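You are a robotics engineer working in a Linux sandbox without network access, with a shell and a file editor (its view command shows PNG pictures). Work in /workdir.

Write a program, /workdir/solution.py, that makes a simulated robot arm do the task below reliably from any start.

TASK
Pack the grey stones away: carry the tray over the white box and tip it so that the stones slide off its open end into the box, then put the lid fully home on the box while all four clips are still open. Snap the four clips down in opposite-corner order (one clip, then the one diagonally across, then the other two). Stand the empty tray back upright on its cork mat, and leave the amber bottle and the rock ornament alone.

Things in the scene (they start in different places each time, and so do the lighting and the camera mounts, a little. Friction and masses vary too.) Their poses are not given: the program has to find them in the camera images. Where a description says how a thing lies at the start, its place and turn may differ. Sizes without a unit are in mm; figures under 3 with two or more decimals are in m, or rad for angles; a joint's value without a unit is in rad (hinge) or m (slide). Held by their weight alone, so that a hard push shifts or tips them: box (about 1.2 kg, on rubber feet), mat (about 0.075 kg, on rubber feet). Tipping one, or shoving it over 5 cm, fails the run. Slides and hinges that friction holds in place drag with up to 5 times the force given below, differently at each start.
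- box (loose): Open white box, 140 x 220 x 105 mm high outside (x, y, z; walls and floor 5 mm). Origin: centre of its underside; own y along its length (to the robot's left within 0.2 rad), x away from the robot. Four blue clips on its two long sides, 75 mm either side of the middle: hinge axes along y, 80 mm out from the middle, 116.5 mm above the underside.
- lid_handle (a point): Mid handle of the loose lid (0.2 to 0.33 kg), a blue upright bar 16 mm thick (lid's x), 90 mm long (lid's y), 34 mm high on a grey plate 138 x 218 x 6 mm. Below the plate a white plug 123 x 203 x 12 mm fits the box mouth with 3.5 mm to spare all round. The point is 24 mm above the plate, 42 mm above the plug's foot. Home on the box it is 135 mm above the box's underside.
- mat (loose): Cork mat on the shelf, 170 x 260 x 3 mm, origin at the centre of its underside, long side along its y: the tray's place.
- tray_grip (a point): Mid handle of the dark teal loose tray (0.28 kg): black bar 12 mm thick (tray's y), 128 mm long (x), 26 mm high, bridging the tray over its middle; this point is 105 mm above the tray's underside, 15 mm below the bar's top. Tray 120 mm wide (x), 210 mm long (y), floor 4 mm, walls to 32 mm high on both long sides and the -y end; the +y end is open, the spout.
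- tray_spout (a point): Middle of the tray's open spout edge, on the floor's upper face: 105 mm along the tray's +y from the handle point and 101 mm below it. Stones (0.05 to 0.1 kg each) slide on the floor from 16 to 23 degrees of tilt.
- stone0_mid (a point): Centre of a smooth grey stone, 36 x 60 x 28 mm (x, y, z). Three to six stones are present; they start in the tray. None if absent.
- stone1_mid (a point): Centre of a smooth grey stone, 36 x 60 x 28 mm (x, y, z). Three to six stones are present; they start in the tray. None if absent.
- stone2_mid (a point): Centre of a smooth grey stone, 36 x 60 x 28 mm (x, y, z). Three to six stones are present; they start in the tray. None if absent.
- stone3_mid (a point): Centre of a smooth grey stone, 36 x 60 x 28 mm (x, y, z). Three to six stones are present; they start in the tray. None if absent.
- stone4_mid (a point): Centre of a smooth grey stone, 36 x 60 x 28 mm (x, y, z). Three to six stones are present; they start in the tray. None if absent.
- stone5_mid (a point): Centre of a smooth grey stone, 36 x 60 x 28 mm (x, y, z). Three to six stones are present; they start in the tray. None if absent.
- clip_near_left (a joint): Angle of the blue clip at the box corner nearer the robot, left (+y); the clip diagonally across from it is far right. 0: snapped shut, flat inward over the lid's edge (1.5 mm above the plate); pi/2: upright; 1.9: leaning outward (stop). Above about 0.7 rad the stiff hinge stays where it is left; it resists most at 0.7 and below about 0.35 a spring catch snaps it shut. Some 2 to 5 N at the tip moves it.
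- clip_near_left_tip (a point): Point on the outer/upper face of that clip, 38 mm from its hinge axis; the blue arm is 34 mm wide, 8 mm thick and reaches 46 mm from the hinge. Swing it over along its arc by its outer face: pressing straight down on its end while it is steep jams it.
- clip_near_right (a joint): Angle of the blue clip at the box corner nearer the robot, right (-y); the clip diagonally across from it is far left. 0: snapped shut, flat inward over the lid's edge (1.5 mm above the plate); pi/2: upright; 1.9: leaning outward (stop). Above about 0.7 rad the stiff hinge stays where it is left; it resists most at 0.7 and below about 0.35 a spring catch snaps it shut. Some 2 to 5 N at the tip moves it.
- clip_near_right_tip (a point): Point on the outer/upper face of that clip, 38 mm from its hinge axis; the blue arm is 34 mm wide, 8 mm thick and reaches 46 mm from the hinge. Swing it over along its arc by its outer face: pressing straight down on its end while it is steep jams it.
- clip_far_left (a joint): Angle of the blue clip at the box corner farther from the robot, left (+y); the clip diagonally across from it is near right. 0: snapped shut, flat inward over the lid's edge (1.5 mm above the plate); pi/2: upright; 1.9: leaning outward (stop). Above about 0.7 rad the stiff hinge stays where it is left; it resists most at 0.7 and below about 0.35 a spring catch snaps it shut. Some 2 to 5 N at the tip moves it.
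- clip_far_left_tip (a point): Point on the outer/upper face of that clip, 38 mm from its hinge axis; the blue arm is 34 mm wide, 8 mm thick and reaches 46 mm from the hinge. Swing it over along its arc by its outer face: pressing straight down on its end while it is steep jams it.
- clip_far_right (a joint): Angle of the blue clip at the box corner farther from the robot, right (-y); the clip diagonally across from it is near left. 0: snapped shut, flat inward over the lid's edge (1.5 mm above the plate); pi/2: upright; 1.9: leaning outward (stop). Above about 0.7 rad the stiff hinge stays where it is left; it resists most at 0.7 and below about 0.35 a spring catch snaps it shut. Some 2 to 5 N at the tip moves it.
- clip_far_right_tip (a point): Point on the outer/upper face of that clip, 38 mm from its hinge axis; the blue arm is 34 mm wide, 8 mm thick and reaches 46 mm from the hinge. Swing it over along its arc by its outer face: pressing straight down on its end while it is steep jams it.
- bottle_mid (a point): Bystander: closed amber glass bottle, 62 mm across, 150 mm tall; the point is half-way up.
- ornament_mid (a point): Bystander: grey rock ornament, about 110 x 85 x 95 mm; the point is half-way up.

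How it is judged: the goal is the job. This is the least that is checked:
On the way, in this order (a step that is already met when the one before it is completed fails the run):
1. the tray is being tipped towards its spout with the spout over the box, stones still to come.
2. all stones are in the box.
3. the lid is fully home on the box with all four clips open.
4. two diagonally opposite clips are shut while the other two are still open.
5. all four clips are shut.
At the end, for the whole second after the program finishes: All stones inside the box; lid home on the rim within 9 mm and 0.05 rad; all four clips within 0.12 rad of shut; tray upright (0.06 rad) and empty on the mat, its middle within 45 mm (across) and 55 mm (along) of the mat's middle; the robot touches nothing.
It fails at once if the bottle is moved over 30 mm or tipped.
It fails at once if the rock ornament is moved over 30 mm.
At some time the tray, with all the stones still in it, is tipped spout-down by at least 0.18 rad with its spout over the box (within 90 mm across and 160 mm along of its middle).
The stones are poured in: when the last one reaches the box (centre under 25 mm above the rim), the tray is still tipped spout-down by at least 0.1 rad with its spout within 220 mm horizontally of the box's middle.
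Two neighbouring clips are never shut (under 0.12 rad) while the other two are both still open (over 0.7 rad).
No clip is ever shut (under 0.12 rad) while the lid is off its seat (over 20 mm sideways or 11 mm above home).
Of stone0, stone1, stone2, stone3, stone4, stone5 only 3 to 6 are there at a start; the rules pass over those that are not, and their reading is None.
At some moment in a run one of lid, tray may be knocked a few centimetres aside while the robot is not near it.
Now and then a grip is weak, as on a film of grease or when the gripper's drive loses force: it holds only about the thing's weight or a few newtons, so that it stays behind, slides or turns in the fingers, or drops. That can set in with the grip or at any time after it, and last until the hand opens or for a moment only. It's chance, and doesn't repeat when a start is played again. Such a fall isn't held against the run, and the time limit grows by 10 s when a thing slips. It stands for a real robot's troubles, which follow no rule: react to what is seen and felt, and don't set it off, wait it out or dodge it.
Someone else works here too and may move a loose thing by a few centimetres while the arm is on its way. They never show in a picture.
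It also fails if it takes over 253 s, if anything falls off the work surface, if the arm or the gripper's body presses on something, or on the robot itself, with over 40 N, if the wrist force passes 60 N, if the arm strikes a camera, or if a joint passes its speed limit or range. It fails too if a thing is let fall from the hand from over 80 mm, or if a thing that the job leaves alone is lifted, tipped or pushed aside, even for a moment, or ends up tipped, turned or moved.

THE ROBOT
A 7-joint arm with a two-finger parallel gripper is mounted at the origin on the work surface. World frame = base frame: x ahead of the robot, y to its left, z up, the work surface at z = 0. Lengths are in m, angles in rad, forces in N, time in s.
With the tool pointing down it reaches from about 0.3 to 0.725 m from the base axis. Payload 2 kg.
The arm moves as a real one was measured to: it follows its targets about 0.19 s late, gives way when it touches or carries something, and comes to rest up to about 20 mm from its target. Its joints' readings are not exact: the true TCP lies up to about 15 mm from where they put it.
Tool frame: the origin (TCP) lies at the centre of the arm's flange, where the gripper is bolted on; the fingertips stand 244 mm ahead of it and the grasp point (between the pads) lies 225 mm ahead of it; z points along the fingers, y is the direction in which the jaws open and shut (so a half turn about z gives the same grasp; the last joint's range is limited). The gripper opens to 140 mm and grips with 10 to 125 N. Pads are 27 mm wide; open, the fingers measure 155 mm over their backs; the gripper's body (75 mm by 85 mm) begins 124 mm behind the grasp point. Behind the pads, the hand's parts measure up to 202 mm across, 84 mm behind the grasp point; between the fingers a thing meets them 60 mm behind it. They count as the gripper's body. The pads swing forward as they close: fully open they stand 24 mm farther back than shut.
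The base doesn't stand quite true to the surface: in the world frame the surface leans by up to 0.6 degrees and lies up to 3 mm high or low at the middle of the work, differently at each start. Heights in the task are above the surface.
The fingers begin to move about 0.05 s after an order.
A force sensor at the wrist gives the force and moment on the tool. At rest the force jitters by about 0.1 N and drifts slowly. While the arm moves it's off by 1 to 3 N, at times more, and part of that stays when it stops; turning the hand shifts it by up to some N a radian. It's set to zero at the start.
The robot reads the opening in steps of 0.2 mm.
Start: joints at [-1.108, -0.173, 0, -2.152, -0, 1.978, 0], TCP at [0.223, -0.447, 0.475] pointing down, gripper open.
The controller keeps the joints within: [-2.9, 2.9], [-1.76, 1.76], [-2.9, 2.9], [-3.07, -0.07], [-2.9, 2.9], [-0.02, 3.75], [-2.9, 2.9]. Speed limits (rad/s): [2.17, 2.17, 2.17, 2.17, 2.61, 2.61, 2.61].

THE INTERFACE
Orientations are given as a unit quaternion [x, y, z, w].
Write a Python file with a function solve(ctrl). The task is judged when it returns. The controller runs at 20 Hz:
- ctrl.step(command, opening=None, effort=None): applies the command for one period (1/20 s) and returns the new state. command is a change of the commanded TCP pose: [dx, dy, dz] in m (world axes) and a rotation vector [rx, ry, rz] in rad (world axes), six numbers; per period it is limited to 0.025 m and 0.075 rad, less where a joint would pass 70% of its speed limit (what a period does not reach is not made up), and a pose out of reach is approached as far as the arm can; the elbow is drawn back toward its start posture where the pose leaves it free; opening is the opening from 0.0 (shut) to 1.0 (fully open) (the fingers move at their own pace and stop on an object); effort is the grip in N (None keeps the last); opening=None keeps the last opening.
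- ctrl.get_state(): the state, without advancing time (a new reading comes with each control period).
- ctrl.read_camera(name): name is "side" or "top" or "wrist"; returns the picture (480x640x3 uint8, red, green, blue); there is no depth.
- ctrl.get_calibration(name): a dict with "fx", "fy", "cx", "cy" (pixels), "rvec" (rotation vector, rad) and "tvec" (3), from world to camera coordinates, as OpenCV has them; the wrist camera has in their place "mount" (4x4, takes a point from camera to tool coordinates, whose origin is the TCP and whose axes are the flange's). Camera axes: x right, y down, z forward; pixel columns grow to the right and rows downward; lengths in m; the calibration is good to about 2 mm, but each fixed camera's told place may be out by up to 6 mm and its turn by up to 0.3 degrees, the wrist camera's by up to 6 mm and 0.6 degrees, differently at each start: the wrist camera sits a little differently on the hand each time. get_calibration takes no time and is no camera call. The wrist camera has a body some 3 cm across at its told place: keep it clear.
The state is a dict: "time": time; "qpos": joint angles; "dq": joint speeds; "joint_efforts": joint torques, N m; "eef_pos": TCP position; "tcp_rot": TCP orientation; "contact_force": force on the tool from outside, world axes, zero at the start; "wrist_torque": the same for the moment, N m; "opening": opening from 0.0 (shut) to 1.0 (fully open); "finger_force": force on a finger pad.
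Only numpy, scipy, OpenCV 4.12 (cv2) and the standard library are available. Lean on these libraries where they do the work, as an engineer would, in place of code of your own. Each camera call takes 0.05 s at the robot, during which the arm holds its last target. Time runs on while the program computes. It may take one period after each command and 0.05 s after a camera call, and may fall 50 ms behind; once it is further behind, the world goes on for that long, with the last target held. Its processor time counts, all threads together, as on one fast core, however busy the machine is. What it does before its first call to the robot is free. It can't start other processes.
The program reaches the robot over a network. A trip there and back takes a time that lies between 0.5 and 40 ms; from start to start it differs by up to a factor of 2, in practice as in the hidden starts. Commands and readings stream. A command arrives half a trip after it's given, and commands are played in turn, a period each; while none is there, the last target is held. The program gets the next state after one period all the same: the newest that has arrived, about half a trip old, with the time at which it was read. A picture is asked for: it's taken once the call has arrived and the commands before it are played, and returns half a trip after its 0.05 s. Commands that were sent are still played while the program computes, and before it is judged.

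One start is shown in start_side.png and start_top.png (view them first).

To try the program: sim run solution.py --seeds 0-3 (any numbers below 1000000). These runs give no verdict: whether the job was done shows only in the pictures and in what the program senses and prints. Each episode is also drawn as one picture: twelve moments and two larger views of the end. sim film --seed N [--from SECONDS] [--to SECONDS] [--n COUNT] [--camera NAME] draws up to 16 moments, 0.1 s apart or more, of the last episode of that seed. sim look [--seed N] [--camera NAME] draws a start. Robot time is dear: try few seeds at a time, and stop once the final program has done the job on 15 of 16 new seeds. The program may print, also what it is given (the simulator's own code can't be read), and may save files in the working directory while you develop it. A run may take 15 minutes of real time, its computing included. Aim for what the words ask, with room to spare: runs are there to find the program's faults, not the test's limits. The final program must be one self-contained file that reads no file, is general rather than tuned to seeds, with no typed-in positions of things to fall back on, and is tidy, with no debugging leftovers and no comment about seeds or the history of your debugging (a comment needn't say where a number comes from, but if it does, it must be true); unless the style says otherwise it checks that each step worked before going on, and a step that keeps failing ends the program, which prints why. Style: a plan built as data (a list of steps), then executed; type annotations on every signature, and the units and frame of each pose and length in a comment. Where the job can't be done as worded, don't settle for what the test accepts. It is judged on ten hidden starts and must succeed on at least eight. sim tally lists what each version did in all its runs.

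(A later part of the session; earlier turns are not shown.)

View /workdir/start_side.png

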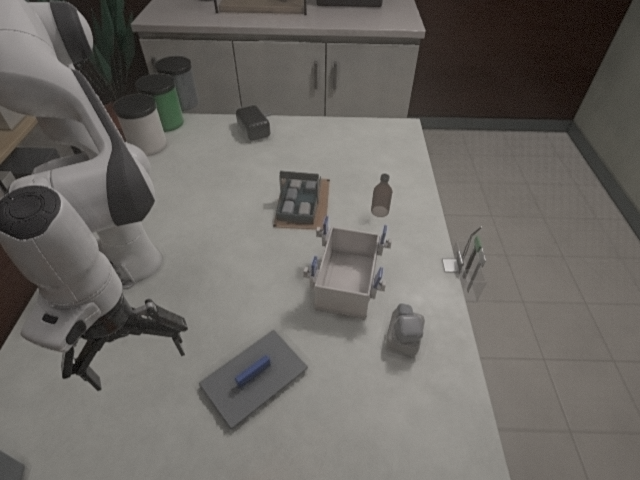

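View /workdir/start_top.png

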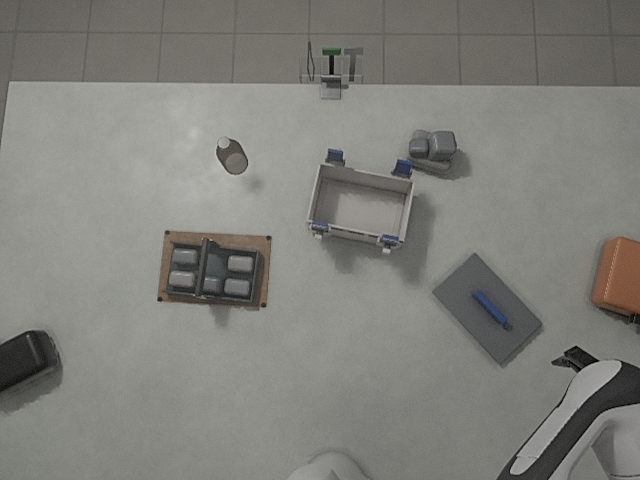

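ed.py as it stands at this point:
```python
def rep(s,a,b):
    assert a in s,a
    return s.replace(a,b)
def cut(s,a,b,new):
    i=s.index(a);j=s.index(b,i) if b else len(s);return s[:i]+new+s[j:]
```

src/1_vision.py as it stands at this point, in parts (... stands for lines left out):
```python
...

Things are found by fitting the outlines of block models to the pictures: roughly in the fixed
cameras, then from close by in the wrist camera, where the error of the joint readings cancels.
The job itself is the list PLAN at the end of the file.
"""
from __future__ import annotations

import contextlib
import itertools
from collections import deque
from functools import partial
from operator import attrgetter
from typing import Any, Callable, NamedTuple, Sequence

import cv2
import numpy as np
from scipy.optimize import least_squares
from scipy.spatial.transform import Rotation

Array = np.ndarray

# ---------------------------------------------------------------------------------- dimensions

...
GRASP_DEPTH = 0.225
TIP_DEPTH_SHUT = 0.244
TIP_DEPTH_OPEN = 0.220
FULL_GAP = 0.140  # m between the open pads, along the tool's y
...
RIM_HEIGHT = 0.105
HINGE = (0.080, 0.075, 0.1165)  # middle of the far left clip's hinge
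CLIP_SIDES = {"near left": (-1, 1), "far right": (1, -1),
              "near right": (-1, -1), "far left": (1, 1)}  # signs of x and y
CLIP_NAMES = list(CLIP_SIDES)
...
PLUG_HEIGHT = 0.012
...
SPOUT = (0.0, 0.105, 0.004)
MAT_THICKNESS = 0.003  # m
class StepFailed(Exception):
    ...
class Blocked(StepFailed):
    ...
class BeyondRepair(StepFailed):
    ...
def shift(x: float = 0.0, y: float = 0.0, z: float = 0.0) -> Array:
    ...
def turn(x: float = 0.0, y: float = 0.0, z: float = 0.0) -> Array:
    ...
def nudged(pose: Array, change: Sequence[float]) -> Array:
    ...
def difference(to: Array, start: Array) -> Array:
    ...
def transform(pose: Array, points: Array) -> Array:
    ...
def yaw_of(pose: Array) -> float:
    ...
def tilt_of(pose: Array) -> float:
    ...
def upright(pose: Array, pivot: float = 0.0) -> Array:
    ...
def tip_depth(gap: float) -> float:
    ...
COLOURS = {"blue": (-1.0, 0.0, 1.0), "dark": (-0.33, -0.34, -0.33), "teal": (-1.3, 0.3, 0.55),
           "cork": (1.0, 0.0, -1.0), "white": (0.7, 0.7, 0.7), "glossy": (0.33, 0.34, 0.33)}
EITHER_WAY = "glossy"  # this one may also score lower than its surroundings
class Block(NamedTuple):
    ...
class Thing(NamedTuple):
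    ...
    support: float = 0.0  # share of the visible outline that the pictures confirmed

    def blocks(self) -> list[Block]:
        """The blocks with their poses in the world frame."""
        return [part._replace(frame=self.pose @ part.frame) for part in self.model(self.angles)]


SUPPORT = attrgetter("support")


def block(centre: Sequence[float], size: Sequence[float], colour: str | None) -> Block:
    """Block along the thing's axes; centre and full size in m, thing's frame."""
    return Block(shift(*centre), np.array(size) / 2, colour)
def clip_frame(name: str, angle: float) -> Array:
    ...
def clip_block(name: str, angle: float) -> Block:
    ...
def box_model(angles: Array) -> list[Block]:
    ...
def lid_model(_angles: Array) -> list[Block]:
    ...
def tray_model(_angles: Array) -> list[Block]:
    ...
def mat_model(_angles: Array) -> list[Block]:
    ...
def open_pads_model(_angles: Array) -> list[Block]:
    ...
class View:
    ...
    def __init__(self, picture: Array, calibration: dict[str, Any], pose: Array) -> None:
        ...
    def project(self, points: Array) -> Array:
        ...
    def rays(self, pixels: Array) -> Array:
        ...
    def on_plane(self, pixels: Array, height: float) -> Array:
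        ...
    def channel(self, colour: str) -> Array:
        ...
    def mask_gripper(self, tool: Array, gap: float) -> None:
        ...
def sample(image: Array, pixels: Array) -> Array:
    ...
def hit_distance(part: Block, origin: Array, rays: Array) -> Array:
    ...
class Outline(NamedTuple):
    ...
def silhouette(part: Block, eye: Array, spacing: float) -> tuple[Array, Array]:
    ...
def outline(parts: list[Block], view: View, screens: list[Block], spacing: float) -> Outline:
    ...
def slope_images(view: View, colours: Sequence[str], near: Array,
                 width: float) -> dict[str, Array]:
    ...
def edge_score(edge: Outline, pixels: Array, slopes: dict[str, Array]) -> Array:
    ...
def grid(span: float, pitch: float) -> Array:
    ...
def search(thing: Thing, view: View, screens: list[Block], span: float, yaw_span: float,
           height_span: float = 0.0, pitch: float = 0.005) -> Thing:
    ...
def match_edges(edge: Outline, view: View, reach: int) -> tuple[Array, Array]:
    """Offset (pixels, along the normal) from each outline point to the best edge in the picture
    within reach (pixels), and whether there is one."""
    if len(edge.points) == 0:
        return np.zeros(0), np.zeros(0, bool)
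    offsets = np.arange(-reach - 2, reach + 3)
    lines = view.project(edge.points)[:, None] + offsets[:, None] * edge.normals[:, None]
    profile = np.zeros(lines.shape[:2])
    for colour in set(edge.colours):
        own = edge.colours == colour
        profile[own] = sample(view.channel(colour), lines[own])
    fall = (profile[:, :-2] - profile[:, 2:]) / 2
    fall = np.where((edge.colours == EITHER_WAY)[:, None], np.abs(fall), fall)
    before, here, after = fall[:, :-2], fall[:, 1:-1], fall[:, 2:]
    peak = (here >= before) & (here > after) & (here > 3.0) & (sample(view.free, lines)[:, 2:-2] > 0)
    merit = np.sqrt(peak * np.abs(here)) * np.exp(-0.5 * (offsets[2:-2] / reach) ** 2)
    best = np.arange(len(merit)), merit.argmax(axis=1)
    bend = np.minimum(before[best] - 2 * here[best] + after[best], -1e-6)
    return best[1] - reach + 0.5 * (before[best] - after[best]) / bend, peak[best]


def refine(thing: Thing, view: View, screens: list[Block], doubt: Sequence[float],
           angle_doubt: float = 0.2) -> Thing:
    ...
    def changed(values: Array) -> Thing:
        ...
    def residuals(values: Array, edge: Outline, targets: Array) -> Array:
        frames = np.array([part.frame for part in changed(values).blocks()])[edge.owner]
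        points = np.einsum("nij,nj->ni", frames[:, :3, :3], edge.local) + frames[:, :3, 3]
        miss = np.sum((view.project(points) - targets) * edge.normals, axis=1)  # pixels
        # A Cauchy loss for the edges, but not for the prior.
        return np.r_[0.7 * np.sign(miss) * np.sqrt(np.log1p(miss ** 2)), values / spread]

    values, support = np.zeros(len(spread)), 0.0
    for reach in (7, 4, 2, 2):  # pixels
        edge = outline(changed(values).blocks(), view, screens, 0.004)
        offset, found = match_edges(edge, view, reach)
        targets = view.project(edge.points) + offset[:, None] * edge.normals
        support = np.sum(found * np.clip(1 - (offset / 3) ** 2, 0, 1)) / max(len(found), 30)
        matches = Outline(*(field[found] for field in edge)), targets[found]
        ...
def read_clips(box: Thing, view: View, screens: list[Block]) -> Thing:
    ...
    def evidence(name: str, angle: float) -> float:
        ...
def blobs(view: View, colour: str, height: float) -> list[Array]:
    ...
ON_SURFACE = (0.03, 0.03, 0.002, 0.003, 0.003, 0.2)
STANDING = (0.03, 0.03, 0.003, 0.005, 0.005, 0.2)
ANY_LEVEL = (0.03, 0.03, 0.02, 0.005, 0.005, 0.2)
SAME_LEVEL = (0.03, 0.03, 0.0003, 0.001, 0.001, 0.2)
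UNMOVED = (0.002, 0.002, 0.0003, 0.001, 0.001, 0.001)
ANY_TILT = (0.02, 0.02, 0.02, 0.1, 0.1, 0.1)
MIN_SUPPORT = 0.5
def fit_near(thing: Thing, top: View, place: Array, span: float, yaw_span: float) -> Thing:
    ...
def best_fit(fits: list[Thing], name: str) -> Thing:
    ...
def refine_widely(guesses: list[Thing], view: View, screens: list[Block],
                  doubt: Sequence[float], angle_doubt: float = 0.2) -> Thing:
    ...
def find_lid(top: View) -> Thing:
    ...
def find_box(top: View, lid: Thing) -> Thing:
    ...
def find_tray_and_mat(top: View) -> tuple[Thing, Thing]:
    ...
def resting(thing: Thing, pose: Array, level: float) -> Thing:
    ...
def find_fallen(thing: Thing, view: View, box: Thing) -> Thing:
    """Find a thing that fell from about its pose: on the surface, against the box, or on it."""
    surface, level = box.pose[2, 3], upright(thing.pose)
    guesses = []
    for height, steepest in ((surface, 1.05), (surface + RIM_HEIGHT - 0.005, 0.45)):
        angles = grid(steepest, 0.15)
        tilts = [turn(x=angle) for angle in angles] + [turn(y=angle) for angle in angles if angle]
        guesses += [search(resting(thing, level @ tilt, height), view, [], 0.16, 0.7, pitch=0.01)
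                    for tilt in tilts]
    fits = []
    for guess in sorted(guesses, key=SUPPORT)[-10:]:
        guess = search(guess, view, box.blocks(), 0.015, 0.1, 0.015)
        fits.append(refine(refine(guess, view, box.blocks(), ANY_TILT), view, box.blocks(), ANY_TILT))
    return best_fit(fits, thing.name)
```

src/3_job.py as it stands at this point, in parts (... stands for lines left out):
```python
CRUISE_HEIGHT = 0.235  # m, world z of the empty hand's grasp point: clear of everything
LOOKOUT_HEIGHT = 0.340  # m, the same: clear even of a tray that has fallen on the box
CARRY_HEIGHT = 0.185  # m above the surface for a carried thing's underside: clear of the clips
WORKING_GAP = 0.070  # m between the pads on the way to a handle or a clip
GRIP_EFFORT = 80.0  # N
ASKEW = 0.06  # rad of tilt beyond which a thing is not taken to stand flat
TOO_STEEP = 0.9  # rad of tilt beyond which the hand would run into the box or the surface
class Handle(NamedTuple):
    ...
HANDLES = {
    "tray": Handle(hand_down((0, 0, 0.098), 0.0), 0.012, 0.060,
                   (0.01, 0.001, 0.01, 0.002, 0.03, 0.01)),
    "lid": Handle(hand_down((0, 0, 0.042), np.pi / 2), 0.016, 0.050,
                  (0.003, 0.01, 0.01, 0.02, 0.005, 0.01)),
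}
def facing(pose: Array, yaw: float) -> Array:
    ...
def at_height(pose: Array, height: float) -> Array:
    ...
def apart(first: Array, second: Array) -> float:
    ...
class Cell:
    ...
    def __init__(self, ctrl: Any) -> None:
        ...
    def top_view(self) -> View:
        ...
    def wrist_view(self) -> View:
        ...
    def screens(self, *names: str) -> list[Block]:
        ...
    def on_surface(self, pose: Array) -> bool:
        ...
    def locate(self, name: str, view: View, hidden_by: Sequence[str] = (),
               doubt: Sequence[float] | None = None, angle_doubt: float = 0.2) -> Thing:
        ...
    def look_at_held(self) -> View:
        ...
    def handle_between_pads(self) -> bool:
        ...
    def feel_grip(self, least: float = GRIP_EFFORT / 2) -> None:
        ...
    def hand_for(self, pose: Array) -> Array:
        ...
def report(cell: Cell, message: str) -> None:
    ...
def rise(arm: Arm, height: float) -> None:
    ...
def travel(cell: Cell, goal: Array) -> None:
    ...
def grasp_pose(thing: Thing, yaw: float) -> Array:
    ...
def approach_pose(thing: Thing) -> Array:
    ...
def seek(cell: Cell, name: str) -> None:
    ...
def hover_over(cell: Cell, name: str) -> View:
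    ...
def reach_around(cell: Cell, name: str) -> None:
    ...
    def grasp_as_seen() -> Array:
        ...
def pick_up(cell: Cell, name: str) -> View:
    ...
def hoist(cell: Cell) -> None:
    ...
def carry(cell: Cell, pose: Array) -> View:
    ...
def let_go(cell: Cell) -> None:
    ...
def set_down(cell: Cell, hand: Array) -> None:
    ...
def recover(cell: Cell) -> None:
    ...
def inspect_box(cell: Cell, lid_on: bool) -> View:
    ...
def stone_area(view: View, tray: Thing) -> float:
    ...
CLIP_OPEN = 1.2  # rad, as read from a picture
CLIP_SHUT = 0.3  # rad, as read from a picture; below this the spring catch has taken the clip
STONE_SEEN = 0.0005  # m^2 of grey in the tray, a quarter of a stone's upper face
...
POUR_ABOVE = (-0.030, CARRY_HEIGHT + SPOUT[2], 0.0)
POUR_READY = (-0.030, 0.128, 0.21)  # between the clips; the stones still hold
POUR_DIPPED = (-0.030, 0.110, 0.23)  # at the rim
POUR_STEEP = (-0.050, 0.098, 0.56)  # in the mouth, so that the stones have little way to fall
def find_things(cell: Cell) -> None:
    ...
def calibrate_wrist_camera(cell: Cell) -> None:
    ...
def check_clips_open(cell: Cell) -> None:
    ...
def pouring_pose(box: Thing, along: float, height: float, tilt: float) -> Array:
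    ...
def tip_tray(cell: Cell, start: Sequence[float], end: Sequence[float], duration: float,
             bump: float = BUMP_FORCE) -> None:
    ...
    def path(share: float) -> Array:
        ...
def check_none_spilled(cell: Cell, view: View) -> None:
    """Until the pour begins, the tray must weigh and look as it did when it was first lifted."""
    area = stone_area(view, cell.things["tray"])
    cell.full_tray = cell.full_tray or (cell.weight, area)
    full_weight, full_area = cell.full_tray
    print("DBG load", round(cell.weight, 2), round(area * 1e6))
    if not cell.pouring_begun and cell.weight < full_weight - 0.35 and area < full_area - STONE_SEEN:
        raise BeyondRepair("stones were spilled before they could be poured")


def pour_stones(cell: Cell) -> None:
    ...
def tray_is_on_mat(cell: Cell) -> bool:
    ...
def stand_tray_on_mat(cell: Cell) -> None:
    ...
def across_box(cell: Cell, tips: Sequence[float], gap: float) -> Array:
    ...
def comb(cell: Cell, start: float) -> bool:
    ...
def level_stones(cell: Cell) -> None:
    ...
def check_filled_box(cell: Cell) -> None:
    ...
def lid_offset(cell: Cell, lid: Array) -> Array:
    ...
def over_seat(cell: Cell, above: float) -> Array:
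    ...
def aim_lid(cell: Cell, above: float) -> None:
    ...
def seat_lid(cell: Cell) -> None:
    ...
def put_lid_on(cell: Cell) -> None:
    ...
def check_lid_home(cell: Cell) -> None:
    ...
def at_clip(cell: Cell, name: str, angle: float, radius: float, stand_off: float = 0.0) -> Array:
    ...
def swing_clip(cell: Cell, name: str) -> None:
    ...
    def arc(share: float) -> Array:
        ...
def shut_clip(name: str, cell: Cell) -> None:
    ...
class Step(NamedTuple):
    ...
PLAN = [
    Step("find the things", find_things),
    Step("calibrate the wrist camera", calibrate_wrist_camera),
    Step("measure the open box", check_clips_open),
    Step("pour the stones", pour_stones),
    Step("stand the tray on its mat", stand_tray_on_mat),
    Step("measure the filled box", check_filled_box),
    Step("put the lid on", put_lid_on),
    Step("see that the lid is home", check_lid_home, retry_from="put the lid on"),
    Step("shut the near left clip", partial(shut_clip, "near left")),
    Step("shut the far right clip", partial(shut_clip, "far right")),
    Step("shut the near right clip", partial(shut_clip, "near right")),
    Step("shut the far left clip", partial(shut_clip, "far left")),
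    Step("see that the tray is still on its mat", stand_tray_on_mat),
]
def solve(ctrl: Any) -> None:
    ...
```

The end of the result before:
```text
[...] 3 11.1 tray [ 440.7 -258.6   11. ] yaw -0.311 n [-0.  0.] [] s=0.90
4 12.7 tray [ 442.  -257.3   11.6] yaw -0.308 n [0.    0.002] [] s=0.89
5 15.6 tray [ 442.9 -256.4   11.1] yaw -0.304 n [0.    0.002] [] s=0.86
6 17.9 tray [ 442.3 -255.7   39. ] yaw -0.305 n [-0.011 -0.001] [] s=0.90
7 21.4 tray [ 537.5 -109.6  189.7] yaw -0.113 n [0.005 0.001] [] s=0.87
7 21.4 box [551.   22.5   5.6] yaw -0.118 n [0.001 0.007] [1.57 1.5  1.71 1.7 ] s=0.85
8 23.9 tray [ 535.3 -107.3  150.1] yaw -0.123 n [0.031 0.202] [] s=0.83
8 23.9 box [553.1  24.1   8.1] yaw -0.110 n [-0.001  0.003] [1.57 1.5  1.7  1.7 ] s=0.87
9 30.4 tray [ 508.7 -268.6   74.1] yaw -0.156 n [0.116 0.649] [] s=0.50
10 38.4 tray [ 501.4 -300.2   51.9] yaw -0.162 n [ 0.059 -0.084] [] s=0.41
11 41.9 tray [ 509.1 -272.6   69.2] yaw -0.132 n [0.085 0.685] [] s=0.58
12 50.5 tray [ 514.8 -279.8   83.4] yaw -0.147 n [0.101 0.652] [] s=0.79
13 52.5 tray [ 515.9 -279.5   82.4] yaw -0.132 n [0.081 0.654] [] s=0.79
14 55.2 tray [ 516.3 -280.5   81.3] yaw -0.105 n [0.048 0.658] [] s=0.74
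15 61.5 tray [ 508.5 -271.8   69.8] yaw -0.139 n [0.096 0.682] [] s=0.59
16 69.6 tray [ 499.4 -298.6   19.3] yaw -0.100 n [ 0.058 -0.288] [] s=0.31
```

```bash
cd /workdir && sed -i '/print("DBG/d' src/3_job.py && python3 - <<'P'
from ed import *
p='src/1_vision.py';s=open(p).read()
s=rep(s,"""    peak = (here >= before) & (here > after) & (here > 3.0) & (sample(view.free, lines)[:, 2:-2] > 0)
""","""    free = sample(view.free, lines)[:, 2:-2] > 0
    peak = (here >= before) & (here > after) & (here > 3.0) & free
""")
s=rep(s,"""    fits = []
    for guess in sorted(guesses, key=SUPPORT)[-10:]:
        guess = search(guess, view, box.blocks(), 0.015, 0.1, 0.015)
        fits.append(refine(refine(guess, view, box.blocks(), ANY_TILT), view, box.blocks(), ANY_TILT))
""","""    fits, screens = [], box.blocks()
    for guess in sorted(guesses, key=SUPPORT)[-10:]:
        guess = search(guess, view, screens, 0.015, 0.1, 0.015)
        fits.append(refine(refine(guess, view, screens, ANY_TILT), view, screens, ANY_TILT))
""")
open(p,'w').write(s)
p='src/3_job.py';s=open(p).read()
s=rep(s,"""    if not cell.pouring_begun and cell.weight < full_weight - 0.35 and area < full_area - STONE_SEEN:
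""","""    fewer = cell.weight < full_weight - 0.35 and area < full_area - STONE_SEEN
    if fewer and not cell.pouring_begun:
""")
open(p,'w').write(s)
P
cat src/*.py > solution.py; awk 'length>100{print FILENAME": "FNR}' solution.py; grep -n -i "seed\|dbg\|debug\|todo" solution.py
python3 - <<'P'
import ast,re
src=open('/workdir/solution.py').read();t=ast.parse(src)
for n in ast.walk(t):
    if isinstance(n,ast.FunctionDef):
        if n.returns is None: print('noret',n.name)
        for a in n.args.args+n.args.kwonlyargs+[x for x in (n.args.vararg,n.args.kwarg) if x]:
            if a.annotation is None and a.arg!='self': print('noann',n.name,a.arg)
        if len(re.findall(r'\b'+n.name+r'\b',src))<2: print('unused fn',n.name)
        st={x.id for x in ast.walk(n) if isinstance(x,ast.Name) and isinstance(x.ctx,ast.Store)}|{a.arg for a in n.args.args}
        ld={x.id for x in ast.walk(n) if isinstance(x,ast.Name) and isinstance(x.ctx,ast.Load)}
        if st-ld-{'_','_angles'}: print('unused var',n.name,st-ld)
    if isinstance(n,ast.Lambda): print('lambda',n.lineno)
for m in set(re.findall(r'(?m)^([A-Z_]+) =',src)):
    if len(re.findall(r'\b'+m+r'\b',src))<2: print('unused',m)
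for m in ['contextlib','itertools','deque','partial','attrgetter','least_squares','Rotation']: print(m,src.count(m))
P
sim run solution.py --seeds 100-103
```

```text
contextlib 3
itertools 4
deque 2
partial 8
attrgetter 2
least_squares 2
Rotation 3
seed 100: ran (127.73 s, 7.81 s of it while the program computed)
  peaks (forces smoothed over 0.04 s; joint_speed as a share of its limit): {'wrist_N': 12.06, 'joint_speed': 0.31}; upsets: ['tray knocked at 7.3 s']
  printed:
      0.0 s  done: find the things
      6.4 s  done: calibrate the wrist camera
      7.7 s  done: measure the open box
     18.6 s  failed to pour the stones: the grip on the tray has given way
     45.3 s  done: pour the stones
     55.3 s  done: stand the tray on its mat
     59.9 s  done: measure the filled box
     80.9 s  done: put the lid on
     82.4 s  done: see that the lid is home
     91.9 s  done: shut the near left clip
    102.4 s  done: shut the far right clip
    111.1 s  done: shut the near right clip
    121.5 s  done: shut the far left clip
    126.2 s  done: see that the tray is still on its mat
    126.2 s  all steps are done
seed 101: ran (133.31 s, 13.37 s of it while the program computed)
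  peaks (forces smoothed over 0.04 s; joint_speed as a share of its limit): {'wrist_N': 10.12, 'joint_speed': 0.53}; upsets: ['lid knocked at 27.4 s']
  printed:
      0.0 s  done: find the things
      7.0 s  done: calibrate the wrist camera
      8.5 s  done: measure the open box
     31.6 s  done: pour the stones
     41.3 s  done: stand the tray on its mat
     45.0 s  done: measure the filled box
     56.1 s  failed to put the lid on: the grip on the lid has given way
     87.6 s  done: put the lid on
     89.0 s  done: see that the lid is home
     98.9 s  done: shut the near left clip
    109.2 s  done: shut the far right clip
    117.8 s  done: shut the near right clip
    127.8 s  done: shut the far left clip
    131.8 s  done: see that the tray is still on its mat
    131.8 s  all steps are done
seed 102: ran (114.44 s, 7.37 s of it while the program computed)
  peaks (forces smoothed over 0.04 s; joint_speed as a share of its limit): {'wrist_N': 9.75, 'joint_speed': 0.54}; upsets: ['box was moved 26 mm at 6.4 s', 'tray knocked at 9.7 s']
  printed:
      0.0 s  done: find the things
      6.8 s  done: calibrate the wrist camera
      8.4 s  done: measure the open box
     30.8 s  done: pour the stones
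     40.0 s  done: stand the tray on its mat
     43.7 s  done: measure the filled box
     67.8 s  done: put the lid on
     69.2 s  done: see that the lid is home
     78.1 s  done: shut the near left clip
     89.7 s  done: shut the far right clip
     99.3 s  done: shut the near right clip
    108.6 s  done: shut the far left clip
    112.7 s  done: see that the tray is still on its mat
    112.7 s  all steps are done
seed 103: ran (145.53 s, 9.12 s of it while the program computed)
  peaks (forces smoothed over 0.04 s; joint_speed as a share of its limit): {'wrist_N': 11.7, 'joint_speed': 0.47}; upsets: ['box was moved 18 mm at 5.5 s', 'tray knocked at 44.5 s']
  printed:
      0.0 s  done: find the things
      6.1 s  done: calibrate the wrist camera
      7.7 s  done: measure the open box
     35.7 s  done: pour the stones
     52.2 s  failed to stand the tray on its mat: the grip on the tray has given way
     74.6 s  done: stand the tray on its mat
     79.1 s  done: measure the filled box
    100.0 s  done: put the lid on
    101.4 s  done: see that the lid is home
    111.0 s  done: shut the near left clip
    120.4 s  done: shut the far right clip
    129.4 s  done: shut the near right clip
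    139.3 s  done: shut the far left clip
    144.0 s  done: see that the tray is still on its mat
    144.0 s  all steps are done
seed 100 drawn, picture: /workdir/pics/film_39_100.png
seed 101 drawn, picture: /workdir/pics/film_39_101.png
seed 102 drawn, picture: /workdir/pics/film_39_102.png
seed 103 drawn, picture: /workdir/pics/film_39_103.png
4 run
```

View /workdir/pics/film_39_100.png

View /workdir/pics/film_39_101.png

View /workdir/pics/film_39_102.png

View /workdir/pics/film_39_103.png

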